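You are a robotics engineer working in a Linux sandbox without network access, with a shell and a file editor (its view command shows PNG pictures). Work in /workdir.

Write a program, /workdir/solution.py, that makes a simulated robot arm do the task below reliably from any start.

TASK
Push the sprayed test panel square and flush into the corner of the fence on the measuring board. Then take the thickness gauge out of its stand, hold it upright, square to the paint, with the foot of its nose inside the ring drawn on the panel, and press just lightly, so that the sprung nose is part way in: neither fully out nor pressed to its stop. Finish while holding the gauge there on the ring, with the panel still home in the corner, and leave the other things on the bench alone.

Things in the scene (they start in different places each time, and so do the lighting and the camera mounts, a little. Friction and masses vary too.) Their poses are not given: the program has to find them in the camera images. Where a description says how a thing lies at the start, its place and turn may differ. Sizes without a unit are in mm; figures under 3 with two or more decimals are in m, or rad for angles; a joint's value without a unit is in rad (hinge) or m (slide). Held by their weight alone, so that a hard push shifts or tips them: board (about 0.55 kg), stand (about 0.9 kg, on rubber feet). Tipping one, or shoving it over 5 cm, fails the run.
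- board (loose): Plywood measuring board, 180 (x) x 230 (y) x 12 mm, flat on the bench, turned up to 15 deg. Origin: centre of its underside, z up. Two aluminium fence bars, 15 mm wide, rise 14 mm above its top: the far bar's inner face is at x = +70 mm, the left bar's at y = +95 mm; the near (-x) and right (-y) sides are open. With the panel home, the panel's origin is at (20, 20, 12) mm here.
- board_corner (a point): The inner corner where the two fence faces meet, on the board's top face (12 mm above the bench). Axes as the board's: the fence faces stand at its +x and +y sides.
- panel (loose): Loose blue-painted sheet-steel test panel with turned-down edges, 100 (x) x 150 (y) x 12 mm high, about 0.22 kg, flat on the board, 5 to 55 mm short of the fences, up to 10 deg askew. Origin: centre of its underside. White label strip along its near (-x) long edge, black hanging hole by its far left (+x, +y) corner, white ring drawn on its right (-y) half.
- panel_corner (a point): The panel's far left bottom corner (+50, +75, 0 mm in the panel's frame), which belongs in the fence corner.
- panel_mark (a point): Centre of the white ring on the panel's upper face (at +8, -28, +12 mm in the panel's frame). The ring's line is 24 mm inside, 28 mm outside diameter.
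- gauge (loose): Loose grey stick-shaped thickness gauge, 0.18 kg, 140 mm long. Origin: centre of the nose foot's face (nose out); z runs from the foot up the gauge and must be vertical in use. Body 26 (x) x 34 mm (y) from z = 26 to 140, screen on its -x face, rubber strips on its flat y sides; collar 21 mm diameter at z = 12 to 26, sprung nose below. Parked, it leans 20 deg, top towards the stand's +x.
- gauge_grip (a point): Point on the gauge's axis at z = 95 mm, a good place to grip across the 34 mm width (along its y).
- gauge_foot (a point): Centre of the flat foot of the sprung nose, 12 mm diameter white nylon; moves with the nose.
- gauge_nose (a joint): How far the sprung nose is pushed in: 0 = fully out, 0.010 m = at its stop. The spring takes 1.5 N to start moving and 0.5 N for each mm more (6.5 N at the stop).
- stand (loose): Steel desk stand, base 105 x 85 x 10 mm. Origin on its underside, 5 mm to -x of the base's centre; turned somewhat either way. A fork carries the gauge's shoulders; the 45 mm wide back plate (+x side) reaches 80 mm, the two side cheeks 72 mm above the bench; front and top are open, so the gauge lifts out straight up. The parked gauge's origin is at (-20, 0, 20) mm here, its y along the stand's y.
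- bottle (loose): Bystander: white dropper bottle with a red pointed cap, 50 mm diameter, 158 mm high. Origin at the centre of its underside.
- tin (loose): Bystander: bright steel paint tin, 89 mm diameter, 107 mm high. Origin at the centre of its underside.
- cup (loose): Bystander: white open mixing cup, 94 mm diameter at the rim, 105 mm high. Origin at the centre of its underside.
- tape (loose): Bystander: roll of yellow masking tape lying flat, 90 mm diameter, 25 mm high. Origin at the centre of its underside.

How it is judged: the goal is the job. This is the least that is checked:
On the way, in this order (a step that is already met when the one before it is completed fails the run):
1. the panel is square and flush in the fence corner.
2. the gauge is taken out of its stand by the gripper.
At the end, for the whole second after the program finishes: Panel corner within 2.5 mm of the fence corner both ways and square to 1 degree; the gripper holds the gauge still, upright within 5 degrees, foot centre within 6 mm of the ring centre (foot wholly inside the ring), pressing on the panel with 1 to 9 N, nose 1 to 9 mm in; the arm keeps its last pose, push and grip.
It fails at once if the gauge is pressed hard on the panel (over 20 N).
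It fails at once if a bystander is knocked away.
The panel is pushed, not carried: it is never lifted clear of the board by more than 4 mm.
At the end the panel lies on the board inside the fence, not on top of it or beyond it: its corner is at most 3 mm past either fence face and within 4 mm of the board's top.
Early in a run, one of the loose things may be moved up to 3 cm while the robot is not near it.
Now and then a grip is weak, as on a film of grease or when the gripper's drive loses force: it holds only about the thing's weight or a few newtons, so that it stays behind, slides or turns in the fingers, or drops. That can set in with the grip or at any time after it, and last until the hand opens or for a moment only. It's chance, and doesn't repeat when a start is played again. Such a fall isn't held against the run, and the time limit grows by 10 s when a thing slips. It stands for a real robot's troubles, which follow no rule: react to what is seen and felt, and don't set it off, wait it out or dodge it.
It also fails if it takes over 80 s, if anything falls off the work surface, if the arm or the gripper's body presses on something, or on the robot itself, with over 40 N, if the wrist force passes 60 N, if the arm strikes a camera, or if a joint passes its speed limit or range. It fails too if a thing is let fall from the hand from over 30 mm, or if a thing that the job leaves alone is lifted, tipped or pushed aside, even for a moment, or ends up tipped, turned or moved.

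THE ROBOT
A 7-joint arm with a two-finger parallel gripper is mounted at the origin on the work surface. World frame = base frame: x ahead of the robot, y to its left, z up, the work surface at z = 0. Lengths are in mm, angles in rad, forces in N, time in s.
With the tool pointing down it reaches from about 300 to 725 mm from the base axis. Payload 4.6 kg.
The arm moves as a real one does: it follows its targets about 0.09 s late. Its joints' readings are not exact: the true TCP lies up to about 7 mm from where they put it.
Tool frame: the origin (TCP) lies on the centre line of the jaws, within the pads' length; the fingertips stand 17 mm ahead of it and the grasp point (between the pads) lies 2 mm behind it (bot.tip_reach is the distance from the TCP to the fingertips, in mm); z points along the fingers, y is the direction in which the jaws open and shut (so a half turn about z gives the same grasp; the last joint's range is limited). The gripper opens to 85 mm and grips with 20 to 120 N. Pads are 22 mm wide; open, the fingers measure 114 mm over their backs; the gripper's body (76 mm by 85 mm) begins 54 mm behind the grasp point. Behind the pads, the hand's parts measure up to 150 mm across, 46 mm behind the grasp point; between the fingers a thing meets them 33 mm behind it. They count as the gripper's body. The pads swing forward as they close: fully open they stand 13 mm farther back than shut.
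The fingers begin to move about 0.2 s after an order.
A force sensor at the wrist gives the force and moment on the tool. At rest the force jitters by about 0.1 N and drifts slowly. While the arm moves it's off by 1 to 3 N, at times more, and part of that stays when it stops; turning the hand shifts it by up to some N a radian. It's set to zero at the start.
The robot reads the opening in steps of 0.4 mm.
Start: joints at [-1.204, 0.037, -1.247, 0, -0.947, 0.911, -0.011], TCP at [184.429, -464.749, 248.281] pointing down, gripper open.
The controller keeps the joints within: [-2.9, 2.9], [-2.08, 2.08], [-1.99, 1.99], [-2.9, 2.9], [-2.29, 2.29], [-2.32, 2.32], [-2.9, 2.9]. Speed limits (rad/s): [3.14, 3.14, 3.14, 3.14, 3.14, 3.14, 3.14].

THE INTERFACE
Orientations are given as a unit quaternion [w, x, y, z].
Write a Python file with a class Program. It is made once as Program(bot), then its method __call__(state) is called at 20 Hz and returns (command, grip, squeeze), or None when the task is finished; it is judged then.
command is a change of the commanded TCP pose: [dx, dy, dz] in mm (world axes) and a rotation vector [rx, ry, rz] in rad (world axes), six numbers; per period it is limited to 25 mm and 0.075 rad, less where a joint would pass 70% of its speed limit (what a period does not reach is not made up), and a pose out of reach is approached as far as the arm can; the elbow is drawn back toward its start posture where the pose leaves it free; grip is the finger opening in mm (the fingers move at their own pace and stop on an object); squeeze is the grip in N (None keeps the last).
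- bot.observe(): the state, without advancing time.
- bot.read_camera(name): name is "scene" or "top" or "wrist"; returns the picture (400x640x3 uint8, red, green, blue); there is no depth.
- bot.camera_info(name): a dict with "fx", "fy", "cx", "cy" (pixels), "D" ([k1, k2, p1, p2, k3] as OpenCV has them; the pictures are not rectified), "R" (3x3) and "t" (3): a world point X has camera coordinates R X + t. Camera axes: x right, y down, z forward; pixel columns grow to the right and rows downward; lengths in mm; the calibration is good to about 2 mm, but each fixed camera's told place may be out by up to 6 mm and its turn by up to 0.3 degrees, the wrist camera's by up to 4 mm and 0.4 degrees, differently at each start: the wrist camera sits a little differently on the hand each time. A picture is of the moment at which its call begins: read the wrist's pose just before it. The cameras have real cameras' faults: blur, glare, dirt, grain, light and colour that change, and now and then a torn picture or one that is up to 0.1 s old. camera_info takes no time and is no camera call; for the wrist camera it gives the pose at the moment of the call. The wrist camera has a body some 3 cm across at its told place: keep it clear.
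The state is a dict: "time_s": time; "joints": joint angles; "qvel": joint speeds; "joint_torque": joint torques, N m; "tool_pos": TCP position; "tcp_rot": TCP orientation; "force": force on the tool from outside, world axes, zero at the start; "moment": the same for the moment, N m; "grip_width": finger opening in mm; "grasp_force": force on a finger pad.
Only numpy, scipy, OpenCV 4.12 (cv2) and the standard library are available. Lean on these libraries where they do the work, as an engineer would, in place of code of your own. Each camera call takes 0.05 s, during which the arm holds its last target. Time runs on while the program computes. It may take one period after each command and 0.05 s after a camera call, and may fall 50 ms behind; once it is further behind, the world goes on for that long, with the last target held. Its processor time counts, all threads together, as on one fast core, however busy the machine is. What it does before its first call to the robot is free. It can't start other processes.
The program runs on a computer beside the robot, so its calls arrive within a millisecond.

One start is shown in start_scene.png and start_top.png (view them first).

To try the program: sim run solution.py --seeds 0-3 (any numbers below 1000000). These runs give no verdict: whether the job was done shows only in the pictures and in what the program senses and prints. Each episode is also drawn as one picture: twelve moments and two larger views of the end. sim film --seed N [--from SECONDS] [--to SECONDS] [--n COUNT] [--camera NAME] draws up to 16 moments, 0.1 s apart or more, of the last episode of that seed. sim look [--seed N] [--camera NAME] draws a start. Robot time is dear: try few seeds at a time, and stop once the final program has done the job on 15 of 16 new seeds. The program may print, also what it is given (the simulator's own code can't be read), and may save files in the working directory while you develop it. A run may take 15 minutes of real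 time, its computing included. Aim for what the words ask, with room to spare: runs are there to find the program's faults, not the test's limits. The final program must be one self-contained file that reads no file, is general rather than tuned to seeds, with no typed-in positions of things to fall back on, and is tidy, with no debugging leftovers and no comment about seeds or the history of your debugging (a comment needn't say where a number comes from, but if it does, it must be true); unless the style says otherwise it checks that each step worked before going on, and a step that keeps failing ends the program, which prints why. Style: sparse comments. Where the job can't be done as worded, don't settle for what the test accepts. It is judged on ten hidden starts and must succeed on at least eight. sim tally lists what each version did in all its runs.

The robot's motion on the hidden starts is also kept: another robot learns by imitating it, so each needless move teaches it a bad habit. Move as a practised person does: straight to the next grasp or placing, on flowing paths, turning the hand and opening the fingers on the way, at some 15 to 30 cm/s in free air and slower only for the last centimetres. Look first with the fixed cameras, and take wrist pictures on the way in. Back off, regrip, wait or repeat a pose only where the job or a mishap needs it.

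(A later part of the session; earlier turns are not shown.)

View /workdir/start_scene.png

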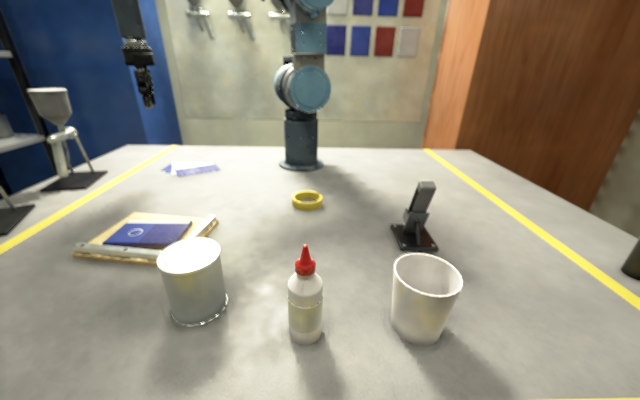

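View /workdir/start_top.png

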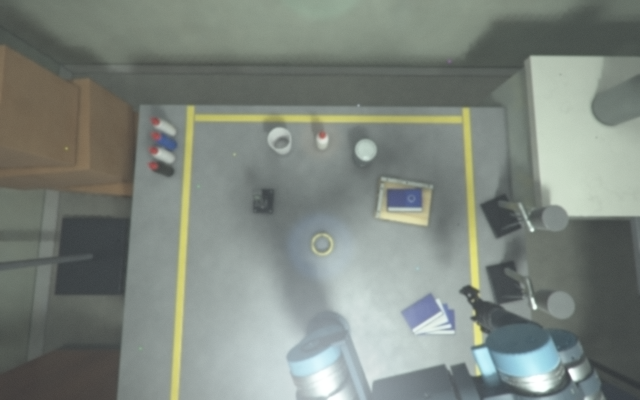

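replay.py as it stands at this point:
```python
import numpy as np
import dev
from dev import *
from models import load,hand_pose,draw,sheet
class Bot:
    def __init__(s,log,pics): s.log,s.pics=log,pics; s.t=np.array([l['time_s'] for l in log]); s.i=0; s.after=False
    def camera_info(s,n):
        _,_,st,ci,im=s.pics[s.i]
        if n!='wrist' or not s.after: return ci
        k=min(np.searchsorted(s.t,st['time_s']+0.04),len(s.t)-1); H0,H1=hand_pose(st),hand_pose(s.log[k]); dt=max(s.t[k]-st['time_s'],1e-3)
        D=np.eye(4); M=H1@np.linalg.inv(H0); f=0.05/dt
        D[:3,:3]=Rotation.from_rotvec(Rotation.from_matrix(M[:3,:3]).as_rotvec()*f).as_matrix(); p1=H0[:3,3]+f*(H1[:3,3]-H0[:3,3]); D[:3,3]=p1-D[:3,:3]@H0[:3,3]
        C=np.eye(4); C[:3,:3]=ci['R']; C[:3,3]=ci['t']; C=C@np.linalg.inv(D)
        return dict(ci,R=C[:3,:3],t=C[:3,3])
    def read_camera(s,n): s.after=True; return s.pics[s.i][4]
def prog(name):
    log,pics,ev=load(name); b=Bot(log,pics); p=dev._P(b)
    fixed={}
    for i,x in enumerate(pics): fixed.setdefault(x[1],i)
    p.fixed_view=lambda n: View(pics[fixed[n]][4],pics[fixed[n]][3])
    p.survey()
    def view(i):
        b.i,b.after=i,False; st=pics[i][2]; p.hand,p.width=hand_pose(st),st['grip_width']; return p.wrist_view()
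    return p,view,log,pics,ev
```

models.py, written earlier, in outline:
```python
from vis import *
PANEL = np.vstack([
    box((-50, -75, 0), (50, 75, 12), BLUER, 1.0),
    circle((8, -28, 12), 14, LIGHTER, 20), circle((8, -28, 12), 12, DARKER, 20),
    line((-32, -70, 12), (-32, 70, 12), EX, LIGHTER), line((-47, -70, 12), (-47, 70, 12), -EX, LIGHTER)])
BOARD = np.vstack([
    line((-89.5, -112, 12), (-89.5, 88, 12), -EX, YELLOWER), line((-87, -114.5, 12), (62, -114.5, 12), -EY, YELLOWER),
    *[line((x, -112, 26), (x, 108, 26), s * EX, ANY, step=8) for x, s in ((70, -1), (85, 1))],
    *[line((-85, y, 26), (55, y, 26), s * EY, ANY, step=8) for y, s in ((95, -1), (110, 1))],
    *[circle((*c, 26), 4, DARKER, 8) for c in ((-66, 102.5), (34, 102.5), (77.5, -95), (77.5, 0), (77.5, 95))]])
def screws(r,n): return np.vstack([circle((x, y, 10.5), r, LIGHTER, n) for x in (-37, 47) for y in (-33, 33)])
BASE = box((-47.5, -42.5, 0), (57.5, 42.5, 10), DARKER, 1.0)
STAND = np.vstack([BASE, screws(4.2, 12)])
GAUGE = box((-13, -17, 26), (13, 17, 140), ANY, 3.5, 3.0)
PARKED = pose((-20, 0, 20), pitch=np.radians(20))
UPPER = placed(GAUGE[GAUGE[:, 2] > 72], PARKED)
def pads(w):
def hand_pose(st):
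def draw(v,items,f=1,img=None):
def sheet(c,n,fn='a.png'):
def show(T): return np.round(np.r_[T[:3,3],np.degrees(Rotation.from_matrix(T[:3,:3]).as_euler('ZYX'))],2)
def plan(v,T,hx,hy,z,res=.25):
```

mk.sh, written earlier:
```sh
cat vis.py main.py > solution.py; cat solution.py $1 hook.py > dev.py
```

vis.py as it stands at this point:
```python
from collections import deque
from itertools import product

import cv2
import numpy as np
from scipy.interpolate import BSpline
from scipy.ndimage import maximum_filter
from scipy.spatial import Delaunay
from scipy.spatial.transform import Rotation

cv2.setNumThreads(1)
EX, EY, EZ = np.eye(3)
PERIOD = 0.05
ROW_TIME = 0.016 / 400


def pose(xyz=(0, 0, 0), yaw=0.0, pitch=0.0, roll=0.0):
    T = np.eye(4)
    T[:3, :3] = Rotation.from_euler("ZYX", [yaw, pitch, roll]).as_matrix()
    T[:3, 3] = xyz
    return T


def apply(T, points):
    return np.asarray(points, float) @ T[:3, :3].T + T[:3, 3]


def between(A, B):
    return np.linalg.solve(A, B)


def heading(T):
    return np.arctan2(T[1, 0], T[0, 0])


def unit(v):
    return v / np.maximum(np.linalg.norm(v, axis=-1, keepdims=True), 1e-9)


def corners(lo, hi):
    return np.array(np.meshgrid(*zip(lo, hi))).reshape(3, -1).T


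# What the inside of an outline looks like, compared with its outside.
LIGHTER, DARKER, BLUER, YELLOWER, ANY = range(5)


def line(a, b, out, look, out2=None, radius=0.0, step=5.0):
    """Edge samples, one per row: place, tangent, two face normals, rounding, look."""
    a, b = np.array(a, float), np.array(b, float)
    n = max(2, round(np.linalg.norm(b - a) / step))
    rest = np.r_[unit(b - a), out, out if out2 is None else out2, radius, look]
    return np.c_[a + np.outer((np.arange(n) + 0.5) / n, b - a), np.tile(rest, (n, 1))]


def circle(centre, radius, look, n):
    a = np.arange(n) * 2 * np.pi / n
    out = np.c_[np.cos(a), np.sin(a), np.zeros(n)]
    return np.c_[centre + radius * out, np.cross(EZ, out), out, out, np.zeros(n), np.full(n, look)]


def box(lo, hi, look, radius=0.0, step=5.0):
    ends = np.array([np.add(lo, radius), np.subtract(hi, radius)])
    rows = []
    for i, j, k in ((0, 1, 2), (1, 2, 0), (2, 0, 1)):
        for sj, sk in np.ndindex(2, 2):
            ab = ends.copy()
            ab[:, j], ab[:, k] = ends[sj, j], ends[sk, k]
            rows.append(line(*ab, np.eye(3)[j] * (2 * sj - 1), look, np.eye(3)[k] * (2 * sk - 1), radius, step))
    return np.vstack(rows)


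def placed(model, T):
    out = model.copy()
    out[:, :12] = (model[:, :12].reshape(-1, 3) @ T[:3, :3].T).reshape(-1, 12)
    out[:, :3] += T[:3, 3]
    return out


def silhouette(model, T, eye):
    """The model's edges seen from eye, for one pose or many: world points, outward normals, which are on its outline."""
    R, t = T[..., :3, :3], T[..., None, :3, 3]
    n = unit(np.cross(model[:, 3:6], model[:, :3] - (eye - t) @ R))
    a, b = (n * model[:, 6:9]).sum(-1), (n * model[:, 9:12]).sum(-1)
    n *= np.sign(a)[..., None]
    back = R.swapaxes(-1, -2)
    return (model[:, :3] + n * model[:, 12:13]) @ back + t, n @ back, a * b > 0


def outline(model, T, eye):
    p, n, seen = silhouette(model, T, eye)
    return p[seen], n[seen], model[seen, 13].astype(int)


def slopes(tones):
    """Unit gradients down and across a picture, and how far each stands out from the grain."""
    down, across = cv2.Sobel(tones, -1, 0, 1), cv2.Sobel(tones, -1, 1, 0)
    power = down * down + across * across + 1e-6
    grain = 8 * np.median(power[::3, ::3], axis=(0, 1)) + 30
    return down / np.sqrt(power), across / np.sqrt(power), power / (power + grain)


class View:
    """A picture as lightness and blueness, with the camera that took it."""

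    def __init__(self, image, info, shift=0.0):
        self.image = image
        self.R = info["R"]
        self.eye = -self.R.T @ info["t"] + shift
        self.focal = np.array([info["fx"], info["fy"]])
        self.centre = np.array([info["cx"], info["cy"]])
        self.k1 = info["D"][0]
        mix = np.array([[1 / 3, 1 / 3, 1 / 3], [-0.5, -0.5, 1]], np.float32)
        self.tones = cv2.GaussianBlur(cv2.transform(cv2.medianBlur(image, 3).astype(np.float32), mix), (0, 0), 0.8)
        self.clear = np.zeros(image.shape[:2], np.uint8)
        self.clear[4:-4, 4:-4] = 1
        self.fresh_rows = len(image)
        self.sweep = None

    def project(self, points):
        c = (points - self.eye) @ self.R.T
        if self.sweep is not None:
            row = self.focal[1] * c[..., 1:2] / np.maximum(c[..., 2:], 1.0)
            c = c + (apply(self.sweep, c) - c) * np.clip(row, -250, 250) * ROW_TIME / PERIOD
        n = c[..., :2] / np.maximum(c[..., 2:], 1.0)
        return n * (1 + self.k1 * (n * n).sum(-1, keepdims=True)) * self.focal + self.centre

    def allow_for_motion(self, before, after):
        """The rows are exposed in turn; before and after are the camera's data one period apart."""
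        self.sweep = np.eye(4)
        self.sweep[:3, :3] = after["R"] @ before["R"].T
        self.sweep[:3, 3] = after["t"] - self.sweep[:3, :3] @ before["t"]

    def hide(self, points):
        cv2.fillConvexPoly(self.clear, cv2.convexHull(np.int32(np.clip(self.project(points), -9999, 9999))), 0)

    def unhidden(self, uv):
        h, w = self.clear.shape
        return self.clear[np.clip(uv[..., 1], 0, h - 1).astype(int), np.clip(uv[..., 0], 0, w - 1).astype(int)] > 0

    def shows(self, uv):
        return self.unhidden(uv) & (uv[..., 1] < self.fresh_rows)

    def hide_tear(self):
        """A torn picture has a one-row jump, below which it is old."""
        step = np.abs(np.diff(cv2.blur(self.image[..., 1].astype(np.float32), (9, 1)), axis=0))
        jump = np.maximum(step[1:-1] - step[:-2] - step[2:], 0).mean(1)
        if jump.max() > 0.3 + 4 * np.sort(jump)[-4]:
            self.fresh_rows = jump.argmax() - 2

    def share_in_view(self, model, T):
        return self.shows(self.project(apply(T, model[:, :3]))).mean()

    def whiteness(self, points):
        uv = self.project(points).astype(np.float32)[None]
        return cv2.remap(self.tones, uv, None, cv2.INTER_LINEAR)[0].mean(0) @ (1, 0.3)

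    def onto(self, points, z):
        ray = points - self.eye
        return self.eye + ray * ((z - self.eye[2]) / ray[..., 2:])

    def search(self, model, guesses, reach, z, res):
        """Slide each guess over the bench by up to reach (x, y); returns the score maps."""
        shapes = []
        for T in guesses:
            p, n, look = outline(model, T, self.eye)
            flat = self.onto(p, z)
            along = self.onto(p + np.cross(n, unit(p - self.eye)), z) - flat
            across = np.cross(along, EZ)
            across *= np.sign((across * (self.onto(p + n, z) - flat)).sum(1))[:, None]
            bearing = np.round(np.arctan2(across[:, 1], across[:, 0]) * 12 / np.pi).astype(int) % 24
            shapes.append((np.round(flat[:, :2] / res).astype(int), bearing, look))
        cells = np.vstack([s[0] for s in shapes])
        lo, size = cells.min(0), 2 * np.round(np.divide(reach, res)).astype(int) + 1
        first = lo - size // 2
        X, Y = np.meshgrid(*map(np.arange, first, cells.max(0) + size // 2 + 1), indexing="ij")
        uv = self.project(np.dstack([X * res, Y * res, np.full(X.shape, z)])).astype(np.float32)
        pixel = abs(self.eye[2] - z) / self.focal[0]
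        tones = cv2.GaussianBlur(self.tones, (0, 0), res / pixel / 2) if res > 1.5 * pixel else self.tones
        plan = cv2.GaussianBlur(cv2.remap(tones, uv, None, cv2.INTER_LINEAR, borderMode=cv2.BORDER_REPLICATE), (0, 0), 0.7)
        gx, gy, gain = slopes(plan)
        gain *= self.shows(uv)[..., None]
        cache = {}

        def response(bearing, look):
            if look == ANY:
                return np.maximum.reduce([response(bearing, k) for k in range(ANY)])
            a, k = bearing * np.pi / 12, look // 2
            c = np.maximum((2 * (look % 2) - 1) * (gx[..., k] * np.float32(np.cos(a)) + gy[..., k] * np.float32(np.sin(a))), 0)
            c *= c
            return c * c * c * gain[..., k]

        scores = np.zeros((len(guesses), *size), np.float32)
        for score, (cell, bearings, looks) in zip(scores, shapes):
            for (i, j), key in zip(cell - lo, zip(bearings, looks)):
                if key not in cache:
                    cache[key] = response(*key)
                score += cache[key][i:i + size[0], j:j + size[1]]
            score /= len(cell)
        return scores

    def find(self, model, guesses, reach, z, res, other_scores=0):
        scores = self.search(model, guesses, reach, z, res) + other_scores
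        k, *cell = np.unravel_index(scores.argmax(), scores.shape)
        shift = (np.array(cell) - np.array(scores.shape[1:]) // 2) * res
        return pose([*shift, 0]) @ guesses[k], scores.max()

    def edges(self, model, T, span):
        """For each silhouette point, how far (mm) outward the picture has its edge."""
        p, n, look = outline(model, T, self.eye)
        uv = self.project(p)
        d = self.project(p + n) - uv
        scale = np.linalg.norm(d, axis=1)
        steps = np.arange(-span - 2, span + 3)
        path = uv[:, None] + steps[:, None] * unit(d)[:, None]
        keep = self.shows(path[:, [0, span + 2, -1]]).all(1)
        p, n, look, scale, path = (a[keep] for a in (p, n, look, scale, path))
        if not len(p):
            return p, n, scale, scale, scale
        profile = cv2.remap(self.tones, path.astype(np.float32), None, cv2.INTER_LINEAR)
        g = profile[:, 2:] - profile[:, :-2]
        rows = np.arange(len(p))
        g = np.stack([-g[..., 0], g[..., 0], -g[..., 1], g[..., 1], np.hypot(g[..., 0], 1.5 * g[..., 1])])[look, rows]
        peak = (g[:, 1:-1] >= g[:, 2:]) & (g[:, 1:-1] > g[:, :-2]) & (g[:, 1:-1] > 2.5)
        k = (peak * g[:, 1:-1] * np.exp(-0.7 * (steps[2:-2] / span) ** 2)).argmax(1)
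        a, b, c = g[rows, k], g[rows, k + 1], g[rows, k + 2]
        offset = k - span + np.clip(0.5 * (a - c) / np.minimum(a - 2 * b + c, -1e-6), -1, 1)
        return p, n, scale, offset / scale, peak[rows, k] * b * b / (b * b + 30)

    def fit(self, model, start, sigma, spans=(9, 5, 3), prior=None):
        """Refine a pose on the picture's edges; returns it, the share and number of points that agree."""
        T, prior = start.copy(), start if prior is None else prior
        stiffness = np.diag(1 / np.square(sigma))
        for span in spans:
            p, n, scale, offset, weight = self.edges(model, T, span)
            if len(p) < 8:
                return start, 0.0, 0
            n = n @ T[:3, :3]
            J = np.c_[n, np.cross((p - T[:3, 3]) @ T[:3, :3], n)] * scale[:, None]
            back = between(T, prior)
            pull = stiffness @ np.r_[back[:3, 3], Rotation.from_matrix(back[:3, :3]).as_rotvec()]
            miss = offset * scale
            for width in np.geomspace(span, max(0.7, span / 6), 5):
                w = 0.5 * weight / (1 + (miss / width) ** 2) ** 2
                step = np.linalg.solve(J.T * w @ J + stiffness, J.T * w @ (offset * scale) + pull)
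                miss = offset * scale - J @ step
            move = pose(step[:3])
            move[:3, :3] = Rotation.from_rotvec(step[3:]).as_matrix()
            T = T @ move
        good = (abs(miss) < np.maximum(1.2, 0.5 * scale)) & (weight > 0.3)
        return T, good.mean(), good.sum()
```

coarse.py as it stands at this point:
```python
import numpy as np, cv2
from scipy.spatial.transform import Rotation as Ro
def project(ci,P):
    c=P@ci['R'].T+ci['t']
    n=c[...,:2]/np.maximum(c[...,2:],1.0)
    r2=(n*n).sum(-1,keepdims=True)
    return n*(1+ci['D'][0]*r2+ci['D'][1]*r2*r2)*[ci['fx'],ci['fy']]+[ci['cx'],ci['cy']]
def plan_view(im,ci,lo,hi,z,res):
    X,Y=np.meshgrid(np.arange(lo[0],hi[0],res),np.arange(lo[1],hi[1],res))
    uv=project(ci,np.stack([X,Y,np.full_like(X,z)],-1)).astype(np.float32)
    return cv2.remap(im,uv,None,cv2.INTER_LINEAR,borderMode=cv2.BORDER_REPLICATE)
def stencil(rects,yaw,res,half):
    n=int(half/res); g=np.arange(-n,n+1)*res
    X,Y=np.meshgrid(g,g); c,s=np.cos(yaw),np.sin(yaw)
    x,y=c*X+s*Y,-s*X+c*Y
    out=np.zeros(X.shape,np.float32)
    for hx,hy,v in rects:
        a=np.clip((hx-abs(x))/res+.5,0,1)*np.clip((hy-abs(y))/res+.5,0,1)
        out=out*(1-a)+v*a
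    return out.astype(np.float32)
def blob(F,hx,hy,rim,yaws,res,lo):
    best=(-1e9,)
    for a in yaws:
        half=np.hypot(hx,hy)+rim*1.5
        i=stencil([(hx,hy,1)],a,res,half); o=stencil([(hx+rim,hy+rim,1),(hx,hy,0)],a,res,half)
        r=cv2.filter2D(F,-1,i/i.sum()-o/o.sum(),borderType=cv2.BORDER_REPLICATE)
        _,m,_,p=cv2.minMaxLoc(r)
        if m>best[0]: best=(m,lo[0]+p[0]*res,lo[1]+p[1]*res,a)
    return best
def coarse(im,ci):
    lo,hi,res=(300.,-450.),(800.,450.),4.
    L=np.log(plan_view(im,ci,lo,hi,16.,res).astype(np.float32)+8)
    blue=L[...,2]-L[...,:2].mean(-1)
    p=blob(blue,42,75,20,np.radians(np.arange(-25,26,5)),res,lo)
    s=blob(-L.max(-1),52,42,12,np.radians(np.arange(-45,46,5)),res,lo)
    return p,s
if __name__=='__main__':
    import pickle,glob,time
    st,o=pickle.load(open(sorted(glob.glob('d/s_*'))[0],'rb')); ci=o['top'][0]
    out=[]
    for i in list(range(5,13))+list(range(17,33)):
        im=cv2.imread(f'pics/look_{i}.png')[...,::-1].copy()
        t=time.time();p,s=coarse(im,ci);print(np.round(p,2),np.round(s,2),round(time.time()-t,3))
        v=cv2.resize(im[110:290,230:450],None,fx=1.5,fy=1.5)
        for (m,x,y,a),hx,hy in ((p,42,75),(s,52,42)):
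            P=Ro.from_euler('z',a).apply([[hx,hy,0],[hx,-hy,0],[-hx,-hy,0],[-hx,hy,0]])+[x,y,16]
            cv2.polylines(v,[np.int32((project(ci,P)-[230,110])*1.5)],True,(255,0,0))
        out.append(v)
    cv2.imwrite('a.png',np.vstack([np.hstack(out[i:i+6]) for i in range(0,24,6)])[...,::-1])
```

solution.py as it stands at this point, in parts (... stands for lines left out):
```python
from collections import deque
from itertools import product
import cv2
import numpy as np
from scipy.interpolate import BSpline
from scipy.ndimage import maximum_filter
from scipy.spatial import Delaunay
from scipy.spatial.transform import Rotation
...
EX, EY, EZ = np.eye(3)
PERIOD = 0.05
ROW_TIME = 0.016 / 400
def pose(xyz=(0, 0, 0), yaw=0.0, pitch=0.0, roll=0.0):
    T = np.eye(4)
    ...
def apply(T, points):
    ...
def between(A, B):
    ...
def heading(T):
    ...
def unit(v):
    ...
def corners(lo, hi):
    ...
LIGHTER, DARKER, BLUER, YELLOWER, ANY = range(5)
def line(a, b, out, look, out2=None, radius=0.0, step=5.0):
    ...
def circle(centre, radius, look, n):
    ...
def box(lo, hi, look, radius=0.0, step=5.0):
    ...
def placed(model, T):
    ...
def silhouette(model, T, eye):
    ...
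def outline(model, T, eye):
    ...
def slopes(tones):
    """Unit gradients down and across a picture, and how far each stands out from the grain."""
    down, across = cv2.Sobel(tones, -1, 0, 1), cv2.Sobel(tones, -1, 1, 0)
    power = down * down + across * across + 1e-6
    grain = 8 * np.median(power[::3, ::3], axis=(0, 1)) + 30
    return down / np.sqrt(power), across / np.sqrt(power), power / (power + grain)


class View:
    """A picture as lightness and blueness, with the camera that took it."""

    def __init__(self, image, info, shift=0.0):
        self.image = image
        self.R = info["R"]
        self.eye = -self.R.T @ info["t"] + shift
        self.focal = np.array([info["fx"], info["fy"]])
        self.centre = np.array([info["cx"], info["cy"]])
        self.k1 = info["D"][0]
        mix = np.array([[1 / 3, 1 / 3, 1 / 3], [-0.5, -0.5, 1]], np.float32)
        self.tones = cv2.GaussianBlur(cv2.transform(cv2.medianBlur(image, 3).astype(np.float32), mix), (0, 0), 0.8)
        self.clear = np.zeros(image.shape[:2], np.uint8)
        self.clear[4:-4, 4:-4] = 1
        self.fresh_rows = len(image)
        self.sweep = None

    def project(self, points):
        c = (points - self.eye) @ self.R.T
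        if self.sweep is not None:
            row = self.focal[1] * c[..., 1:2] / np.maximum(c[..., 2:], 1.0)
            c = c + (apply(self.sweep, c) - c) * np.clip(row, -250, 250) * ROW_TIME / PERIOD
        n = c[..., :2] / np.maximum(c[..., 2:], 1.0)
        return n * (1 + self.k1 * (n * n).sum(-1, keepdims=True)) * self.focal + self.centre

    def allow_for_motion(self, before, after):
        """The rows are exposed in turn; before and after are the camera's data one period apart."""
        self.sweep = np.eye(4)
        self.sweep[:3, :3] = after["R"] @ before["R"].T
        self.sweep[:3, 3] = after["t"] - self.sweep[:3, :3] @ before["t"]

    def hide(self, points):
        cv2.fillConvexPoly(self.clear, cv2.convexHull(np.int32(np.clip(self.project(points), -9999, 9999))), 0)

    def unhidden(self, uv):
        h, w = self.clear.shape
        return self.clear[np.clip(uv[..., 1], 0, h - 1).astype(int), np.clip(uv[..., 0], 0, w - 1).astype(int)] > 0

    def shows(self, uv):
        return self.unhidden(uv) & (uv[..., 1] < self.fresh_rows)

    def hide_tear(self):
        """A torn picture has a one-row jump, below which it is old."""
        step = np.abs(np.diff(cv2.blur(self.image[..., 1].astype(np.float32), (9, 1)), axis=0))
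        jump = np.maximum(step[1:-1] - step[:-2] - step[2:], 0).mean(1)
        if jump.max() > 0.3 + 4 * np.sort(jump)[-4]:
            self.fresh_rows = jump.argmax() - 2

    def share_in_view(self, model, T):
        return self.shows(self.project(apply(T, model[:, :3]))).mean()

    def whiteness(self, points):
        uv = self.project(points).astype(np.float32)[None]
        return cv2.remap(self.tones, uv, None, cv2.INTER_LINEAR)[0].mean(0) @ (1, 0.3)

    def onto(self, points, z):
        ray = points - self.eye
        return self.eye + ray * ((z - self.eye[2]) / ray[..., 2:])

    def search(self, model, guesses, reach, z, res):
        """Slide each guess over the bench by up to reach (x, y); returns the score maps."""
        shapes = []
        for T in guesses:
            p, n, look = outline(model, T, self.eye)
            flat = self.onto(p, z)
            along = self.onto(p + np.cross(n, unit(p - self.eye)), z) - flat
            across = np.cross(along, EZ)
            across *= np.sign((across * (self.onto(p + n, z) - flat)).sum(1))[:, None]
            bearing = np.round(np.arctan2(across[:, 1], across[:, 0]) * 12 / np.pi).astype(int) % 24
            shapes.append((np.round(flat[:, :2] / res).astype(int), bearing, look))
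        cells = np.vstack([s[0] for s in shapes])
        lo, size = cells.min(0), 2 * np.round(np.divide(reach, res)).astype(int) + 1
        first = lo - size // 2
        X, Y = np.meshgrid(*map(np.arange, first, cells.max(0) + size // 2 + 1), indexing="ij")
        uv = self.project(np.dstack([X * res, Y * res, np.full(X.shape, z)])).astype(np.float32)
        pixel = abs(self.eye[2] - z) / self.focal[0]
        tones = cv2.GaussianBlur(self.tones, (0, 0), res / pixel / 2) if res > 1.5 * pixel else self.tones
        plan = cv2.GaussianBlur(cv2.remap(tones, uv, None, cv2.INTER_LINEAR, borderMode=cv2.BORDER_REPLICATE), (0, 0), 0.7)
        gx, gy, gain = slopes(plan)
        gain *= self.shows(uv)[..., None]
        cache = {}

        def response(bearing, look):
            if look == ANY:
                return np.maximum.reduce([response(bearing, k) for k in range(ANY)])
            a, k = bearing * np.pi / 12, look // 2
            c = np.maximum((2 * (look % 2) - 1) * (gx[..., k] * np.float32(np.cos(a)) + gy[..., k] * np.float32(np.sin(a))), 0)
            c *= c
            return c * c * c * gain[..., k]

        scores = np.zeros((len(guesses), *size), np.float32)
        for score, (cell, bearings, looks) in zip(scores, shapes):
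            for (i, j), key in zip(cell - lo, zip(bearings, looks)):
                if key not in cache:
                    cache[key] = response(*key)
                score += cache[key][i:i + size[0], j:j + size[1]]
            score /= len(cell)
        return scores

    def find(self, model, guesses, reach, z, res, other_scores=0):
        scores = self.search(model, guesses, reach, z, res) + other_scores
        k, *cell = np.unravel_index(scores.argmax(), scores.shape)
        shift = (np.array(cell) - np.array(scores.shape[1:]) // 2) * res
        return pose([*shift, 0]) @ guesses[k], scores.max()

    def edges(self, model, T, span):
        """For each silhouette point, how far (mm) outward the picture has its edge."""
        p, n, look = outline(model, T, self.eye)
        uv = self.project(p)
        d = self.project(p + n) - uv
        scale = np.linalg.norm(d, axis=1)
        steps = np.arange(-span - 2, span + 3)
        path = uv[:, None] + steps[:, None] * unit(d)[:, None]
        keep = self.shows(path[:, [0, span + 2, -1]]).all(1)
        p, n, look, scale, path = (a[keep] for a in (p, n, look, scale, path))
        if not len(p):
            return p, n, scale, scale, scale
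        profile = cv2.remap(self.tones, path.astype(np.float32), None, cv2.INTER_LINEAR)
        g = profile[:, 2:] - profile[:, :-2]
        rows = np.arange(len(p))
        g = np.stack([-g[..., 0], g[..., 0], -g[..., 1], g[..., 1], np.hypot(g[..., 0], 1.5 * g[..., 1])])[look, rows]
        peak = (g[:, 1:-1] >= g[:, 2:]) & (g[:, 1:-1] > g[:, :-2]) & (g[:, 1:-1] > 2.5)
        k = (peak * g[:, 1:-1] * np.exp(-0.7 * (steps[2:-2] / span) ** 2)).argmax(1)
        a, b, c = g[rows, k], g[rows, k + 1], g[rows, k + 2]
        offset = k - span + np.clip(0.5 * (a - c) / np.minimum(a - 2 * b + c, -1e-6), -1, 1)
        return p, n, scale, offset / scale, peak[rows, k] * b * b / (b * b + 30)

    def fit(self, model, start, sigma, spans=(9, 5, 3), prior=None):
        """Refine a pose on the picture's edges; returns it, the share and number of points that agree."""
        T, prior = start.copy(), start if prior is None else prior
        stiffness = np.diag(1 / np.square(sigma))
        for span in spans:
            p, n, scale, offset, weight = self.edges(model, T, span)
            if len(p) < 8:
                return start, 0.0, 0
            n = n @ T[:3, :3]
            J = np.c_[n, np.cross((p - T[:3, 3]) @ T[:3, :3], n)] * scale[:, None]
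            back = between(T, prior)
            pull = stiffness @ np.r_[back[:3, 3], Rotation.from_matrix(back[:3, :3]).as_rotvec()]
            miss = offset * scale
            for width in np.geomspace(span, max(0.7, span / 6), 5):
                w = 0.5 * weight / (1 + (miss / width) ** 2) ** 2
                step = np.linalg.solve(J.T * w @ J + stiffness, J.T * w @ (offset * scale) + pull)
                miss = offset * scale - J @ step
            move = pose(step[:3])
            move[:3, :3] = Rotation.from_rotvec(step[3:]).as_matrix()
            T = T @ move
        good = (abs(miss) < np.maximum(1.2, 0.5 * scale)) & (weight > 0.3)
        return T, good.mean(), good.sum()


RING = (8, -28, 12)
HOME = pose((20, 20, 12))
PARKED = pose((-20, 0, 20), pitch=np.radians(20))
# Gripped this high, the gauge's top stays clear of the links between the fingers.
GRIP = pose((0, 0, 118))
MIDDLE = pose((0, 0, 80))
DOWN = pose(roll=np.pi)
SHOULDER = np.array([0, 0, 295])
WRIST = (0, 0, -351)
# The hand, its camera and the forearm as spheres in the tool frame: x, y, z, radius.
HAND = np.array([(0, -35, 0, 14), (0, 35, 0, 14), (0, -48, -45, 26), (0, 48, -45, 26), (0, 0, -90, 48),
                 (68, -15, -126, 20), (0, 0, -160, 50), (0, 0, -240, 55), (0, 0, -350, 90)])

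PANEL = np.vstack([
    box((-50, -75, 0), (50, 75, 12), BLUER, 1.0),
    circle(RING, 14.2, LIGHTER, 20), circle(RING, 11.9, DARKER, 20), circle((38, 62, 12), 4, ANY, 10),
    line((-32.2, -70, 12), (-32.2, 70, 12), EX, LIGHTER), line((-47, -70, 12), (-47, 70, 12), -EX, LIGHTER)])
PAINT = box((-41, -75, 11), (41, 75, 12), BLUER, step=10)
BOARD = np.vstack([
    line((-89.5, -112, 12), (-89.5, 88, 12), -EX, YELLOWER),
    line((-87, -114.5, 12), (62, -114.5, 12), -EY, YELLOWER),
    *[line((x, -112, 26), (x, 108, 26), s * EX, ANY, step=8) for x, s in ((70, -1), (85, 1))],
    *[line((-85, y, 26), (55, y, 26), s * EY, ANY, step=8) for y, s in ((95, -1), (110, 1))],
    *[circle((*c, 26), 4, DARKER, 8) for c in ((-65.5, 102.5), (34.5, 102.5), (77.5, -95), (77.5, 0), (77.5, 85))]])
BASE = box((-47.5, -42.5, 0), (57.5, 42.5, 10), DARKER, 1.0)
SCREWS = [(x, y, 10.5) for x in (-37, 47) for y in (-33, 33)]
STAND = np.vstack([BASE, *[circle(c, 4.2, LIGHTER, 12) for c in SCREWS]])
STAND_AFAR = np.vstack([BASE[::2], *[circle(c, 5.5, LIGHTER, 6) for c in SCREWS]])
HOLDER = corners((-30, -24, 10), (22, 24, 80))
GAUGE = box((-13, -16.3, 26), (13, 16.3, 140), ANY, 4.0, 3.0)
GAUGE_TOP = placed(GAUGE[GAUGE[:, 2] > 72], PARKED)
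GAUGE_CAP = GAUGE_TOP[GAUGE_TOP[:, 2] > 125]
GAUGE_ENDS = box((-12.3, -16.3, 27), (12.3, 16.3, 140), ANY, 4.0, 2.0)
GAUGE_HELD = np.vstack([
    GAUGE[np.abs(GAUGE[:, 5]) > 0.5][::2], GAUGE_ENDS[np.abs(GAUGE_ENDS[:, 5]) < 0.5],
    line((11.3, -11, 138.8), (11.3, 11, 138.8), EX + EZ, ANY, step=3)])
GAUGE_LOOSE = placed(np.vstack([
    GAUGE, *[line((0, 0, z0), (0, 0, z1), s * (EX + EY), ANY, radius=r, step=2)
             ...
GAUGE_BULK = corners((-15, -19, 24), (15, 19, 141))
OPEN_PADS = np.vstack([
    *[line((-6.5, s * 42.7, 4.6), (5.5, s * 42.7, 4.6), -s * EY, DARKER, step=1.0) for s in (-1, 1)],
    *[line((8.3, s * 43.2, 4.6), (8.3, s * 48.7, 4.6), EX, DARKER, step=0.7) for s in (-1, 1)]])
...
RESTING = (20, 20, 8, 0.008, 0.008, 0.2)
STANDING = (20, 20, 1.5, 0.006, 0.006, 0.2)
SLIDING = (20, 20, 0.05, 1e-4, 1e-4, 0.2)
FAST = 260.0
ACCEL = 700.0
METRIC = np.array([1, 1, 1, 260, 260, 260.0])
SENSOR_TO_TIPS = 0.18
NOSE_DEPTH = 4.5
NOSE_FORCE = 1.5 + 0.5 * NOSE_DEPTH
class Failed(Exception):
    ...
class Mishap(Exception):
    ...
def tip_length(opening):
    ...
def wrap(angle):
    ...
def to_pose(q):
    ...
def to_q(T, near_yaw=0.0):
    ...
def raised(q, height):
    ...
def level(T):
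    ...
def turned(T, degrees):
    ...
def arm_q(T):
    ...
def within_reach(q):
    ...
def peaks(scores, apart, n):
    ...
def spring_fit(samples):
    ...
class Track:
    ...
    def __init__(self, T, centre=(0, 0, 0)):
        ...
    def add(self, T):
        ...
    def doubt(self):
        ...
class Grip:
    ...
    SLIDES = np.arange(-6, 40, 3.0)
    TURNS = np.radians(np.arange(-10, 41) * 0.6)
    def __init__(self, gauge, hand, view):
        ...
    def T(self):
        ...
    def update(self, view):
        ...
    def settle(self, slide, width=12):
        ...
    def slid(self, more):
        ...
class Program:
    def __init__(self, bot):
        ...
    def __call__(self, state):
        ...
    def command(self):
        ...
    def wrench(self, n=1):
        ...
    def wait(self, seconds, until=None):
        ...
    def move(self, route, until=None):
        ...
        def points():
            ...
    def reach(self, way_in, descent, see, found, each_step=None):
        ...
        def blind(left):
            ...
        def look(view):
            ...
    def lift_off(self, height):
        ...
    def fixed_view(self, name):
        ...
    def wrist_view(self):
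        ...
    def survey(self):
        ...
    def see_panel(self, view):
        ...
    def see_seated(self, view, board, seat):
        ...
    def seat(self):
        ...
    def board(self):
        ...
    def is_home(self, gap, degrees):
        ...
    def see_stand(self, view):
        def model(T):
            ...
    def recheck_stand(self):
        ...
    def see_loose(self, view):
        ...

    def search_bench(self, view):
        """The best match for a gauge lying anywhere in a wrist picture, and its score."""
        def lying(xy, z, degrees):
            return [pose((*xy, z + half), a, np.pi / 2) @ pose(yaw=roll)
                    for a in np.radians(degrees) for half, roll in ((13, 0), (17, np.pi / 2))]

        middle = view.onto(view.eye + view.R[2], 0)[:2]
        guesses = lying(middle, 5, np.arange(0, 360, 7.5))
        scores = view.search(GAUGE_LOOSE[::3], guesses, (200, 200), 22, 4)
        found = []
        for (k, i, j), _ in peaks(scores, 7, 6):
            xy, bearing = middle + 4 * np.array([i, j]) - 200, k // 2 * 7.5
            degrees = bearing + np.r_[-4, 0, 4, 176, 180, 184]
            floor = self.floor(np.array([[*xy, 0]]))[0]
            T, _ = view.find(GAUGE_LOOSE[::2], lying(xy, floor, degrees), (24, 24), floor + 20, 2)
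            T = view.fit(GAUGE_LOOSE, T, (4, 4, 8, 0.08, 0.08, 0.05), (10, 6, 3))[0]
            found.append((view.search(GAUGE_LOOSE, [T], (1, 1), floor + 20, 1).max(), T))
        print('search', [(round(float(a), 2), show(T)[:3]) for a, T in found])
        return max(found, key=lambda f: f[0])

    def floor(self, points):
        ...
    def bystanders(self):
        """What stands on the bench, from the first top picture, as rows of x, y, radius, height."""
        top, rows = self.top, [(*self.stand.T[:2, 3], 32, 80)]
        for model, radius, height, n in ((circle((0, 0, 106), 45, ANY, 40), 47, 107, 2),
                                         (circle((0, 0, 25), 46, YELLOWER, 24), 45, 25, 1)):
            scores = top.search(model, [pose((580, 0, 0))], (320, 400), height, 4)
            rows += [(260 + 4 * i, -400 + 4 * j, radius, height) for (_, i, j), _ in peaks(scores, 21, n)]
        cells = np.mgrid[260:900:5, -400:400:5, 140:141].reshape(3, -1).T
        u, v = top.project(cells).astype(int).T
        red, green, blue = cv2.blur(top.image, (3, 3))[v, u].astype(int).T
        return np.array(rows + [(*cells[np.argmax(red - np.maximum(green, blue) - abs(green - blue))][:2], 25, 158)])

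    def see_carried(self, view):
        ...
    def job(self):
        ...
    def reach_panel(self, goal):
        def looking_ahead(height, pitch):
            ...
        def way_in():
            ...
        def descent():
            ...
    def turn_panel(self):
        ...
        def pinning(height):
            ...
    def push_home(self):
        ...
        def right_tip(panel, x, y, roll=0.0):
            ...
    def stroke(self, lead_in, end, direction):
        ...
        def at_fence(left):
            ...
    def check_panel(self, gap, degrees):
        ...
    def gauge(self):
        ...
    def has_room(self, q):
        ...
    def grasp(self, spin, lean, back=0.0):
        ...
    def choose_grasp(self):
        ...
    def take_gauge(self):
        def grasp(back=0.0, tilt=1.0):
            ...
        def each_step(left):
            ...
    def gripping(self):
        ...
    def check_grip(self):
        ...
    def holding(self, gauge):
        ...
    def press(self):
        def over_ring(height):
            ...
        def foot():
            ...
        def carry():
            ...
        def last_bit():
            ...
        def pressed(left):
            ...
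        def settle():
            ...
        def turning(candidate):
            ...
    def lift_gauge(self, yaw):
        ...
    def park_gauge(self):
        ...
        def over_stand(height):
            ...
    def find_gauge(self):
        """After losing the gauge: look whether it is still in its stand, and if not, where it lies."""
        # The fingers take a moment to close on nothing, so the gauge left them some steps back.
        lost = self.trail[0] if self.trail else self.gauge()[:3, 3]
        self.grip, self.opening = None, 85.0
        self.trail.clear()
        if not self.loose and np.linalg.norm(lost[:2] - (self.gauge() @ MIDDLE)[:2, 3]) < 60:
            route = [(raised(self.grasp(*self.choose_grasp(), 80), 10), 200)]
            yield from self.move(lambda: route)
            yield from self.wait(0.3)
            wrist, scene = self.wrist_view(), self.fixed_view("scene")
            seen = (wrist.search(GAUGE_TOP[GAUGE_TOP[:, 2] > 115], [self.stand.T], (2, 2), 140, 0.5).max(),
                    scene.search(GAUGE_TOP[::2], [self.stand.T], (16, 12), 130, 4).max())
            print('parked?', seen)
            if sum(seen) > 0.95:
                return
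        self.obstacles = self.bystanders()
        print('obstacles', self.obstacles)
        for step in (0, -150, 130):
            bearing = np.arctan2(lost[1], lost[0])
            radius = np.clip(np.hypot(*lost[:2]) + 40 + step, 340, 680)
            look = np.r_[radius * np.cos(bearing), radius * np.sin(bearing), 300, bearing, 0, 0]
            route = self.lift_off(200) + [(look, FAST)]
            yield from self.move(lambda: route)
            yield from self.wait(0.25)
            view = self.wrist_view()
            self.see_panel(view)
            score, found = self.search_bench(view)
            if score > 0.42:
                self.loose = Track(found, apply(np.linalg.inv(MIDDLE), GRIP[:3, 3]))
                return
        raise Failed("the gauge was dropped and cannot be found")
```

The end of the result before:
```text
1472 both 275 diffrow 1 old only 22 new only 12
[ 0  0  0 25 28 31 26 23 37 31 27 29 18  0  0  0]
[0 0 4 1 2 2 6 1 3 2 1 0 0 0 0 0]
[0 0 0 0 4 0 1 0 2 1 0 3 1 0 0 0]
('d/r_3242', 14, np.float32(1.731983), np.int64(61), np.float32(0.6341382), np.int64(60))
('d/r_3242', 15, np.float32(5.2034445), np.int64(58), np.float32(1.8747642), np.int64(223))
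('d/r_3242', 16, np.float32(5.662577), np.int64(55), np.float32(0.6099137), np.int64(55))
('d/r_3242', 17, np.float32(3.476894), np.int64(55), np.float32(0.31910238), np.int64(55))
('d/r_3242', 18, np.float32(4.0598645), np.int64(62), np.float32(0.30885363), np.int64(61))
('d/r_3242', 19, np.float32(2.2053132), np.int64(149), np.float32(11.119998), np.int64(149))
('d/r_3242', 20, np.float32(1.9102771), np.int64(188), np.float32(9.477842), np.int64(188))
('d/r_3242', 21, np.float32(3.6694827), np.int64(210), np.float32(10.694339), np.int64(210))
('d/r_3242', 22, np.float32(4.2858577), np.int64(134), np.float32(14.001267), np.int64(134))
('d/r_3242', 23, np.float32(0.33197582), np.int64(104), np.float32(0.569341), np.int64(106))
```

```bash
cd /workdir && python - <<'EOF'
s=open('vis.py').read()
def rep(a,b,n=1):
    global s
    assert s.count(a)==n,(a,s.count(a))
    s=s.replace(a,b)
i,j=s.index("    def hide_tear"),s.index("    def share_in_view")
s=s[:i]+'''    def hide_edges(self, model, T):
        for uv in np.int32(np.clip(self.project(apply(T, model[:, :3])), -9999, 9999)):
            cv2.circle(self.clear, uv, 3, 0, -1)

    def hide_tear(self):
        """In a torn picture the detail jumps from one row to the next; below that row it is old."""
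        green = self.image[70:330, :, 1].astype(np.float32)
        step = np.abs(np.diff(cv2.blur(green, (7, 1)) - cv2.blur(green, (41, 1)), axis=0))
        jump = np.maximum(step[1:-1] - 1.5 * (step[:-2] + step[2:]), 0).mean(1)
        if jump.max() > 0.07 + 4 * np.sort(jump)[-4]:
            self.fresh_rows = jump.argmax() + 68

'''+s[j:]
open('vis.py','w').write(s)
s=open('main.py').read()
rep('''BASE = box(''','''BOARD_LINES = np.vstack([box(lo, hi, ANY, step=3) for lo, hi in (
    ((-90, -115, 0), (90, 115, 12)), ((70, -115, 12), (85, 110, 26)), ((-90, 95, 12), (57, 110, 26)))])
PANEL_LINES = np.vstack([box((-50, -75, 0), (50, 75, 12), ANY, step=3), line((-32, -75, 12), (-32, 75, 12), EX, ANY, step=3)])
BASE = box(''')
rep('''        middle = view.onto(view.eye + view.R[2], 0)[:2]
        guesses = lying(middle, 5, np.arange(0, 360, 7.5))
        scores = view.search(GAUGE_LOOSE[::3], guesses, (200, 200), 22, 4)
        found = []
        for (k, i, j), _ in peaks(scores, 7, 6):
            xy, bearing = middle + 4 * np.array([i, j]) - 200, k // 2 * 7.5
''','''        view.hide_edges(BOARD_LINES, self.board())
        view.hide_edges(PANEL_LINES, self.panel.T)
        view.hide(np.vstack([apply(self.stand.T, BASE[:, :3]), apply(self.stand.T, HOLDER)]))
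        middle = view.onto(view.eye + view.R[2], 0)[:2]
        guesses = lying(middle, 5, np.arange(0, 360, 7.5))
        scores = view.search(GAUGE_LOOSE[::3], guesses, (260, 260), 22, 4)
        found = []
        for (k, i, j), _ in peaks(scores, 7, 5):
            xy, bearing = middle + 4 * np.array([i, j]) - 260, k // 2 * 7.5
''')
rep('''        for model, radius, height, n in ((circle((0, 0, 106), 45, ANY, 40), 47, 107, 2),
                                         (circle((0, 0, 25), 46, YELLOWER, 24), 45, 25, 1)):
            scores = top.search(model, [pose((580, 0, 0))], (320, 400), height, 4)
            rows += [(260 + 4 * i, -400 + 4 * j, radius, height) for (_, i, j), _ in peaks(scores, 21, n)]
''','''        for look, radius, height in ((YELLOWER, 45, 25), (ANY, 47, 107), (ANY, 47, 107)):
            T, _ = top.find(circle((0, 0, height), 45.5, look, 36), [pose((580, 0, 0))], (320, 400), height, 4)
            top.hide(apply(T, circle((0, 0, height), 60, look, 12)[:, :3]))
            rows.append((*T[:2, 3], radius, height))
''')
rep('''        self.obstacles = self.bystanders()
''','''        if not len(self.obstacles):
            self.obstacles = self.bystanders()
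''')
rep('''        lost = self.trail[0] if self.trail else self.gauge()[:3, 3]
''','''        lost = self.trail[0] if self.trail else (self.gauge() @ MIDDLE)[:3, 3]
        landing = lost + 3 * (self.trail[-1] - lost) if self.trail else lost
''')
rep('''        for step in (0, -150, 130):
            bearing = np.arctan2(lost[1], lost[0])
            radius = np.clip(np.hypot(*lost[:2]) + 40 + step, 340, 680)
            look = np.r_[radius * np.cos(bearing), radius * np.sin(bearing), 300, bearing, 0, 0]
''','''        bearing, radius = np.arctan2(landing[1], landing[0]), np.clip(np.hypot(*landing[:2]), 400, 620)
        for turn, pitch in ((0, -0.17), (0, 0.05), (0.3, -0.3), (-0.3, -0.3)):
            yaw = bearing + turn
            look = np.r_[radius * np.cos(yaw) - 0, radius * np.sin(yaw), 370, yaw, pitch, 0]
''')
s=s.replace("np.cos(yaw) - 0,","np.cos(yaw),")
open('main.py','w').write(s)
EOF
sh mk.sh x_drop.py; cat > t15.py <<'EOF'
import sys,glob,time
from replay import *
c=[]
for a in sys.argv[1:]:
    f,*ts=a.split(',')
    p,view,log,pics,ev=prog(f)
    for i,x in enumerate(pics):
        if x[1]=='wrist' and x[2]['time_s']<float(ts[0])-.1:
            v=view(i)
            if x[2]['time_s']<12: p.see_panel(v)
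    B=[e for e in ev if e[1]=='BOARD' and e[4]>.8 and pics[e[0]][2]['time_s']<float(ts[0])][-1][3]; p.panel=Track(B@HOME); p.seats.clear(); p.seats.append(np.r_[20,20,0.])
    p.stand.T=[e[3] for e in ev if e[1]=='other' and (e[2][:,2]>100).any() and e[4]>.7][-1]
    print(p.bystanders().round())
    for t in ts:
        i=int(np.argmin([abs(x[2]['time_s']-float(t))+9*(x[1]!='wrist') for x in pics])); v=view(i); p.see_panel(v); t0=time.process_time()
        sc,T=p.search_bench(v); print(f,t,sc,show(T),time.process_time()-t0)
        d=draw(v,[(GAUGE_LOOSE,T)]); d[v.clear==0]//=2; c.append(d)
sheet(c,3,'a.png')
EOF
python t15.py 3983,15.06,23.08 4922,15.32,16.69,18.48
```

View /workdir/a.png

```text
[[ 555.  256.   32.   80.]
 [ 336.  -12.   45.   25.]
 [ 768.  160.   47.  107.]
 [ 744. -188.   47.  107.]
 [ 755.   55.   25.  158.]]
search [(0.31, array([ 433.59, -262.09,   15.85])), (0.35, array([ 619.88, -294.27,   17.19])), (0.35, array([ 619.88, -294.27,   17.19])), (0.32, array([ 440.97, -259.89,   26.89])), (0.16, array([ 528.87, -200.49,   43.  ]))]
3983 15.06 0.34736013 [ 619.88 -294.27   17.19  -10.63   -0.71   89.95] 0.21079008599999982
search [(0.26, array([ 617.84, -299.55,   18.27])), (0.35, array([ 604.72, -358.53,   16.93])), (0.32, array([ 611.24, -327.01,   16.96])), (0.2, array([ 622.08, -282.84,   17.28])), (0.32, array([ 606.66, -349.7 ,   16.97]))]
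3983 23.08 0.34808785 [ 604.72 -358.53   16.93  168.72    0.     90.23] 0.20239397599999975
[[ 528. -280.   32.   80.]
 [ 372.   28.   45.   25.]
 [ 760. -200.   47.  107.]
 [ 768.  176.   47.  107.]
 [ 770.   10.   25.  158.]]
search [(0.3, array([575.31,  84.64,  14.24])), (0.16, array([571.23,  42.43,  16.86])), (0.23, array([574.23,  71.73,  14.56])), (0.24, array([569.74,  26.04,  12.85])), (0.3, array([575.21,  84.51,  13.52]))]
4922 15.32 0.3019764 [575.31  84.64  14.24  62.65  87.4  -25.74] 0.26217566100000056
search [(0.21, array([437.93,  81.11,  17.07])), (0.16, array([430.89,  13.36,  16.66])), (0.18, array([418.63, -42.98,  17.08])), (0.23, array([435.52,  85.23,  17.17])), (0.18, array([411.17,  36.43,  13.19]))]
4922 16.69 0.23188762 [435.52  85.23  17.17 177.31  -1.18  91.37] 0.20832833399999995
search [(0.14, array([577.86,  43.5 ,  18.73])), (0.13, array([577.03,  44.69,  17.18])), (0.24, array([ 611.89, -293.43,   13.92])), (0.16, array([613.73,  36.11,  14.15])), (0.16, array([ 561.02, -219.48,   13.51]))]
4922 18.48 0.23829536 [ 611.89 -293.43   13.92   68.98   88.76  169.35] 0.20676228900000027
```

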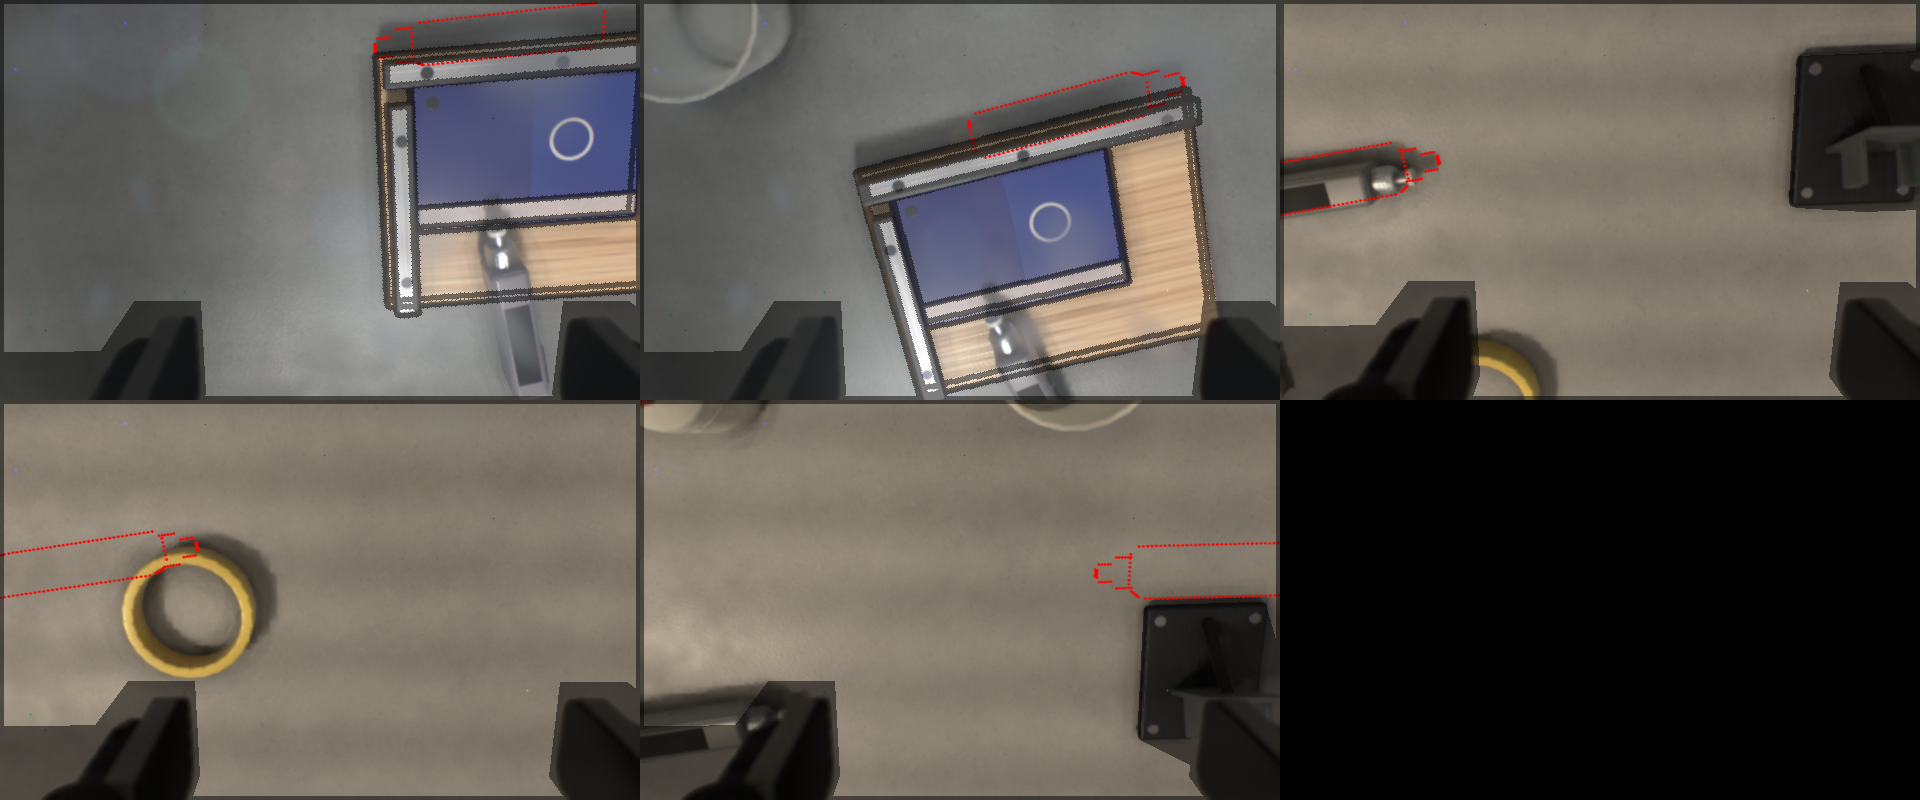

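```bash
cd /workdir && cat > t16.py <<'EOF'
import glob
from replay import *
from models import plan
C={'y':[], 'x':[], 'b':[]}
for f in ['3242','5529','1656','2413','3487','3983','4922']:
    p,view,log,pics,ev=prog(f)
    S={e[0]:e for e in ev if e[1]=='other' and (e[2][:,2]>100).any() and e[4]>.72}
    for i,x in enumerate(pics):
        if x[1]!='wrist': continue
        v=view(i)
        if i in S and v.fresh_rows==400:
            G=S[i][3]@PARKED; e=apply(np.linalg.inv(G),v.eye)-(0,0,90); e=unit(e)
            if v.share_in_view(GAUGE[GAUGE[:,2]>70],G)<.98: continue
            s=np.sign(e[1])
            A=np.eye(4); A[:3,:3]=np.c_[EZ,EX*s,EY*s]; A[:3,3]=(0,17*s,80); C['y'].append((abs(e[1]),v,G@A))
            A=np.eye(4); A[:3,:3]=np.c_[EZ,EY,-EX]; A[:3,3]=(-13,0,80); C['x'].append((-e[0],v,G@A))
            A=np.eye(4); A[:3,:3]=np.c_[EZ,-EY,EX]; A[:3,3]=(13,0,80); C['b'].append((e[0],v,G@A))
c=[]
for k,n in (('y',4),('x',4),('b',1)):
    for s,v,T in sorted(C[k],key=lambda a:-a[0])[:n]:
        im=plan(v,T,70,25,0,.2); im=cv2.convertScaleAbs(im,alpha=1.6); im[::50,100:150]=(0,0,255); im[::10,25::50]=(0,255,0); c.append(im); print(k,s)
sheet(c,9,'a.png')
EOF
python t16.py
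```

View /workdir/a.png

```text
y 0.29581334419603156
y 0.2835456878184031
y 0.22903190698725098
y 0.199392065060992
x 0.23804561284163667
x 0.07873136887506371
x 0.0516594976418918
x 0.03415042877530392
b 0.3333626590430287
```

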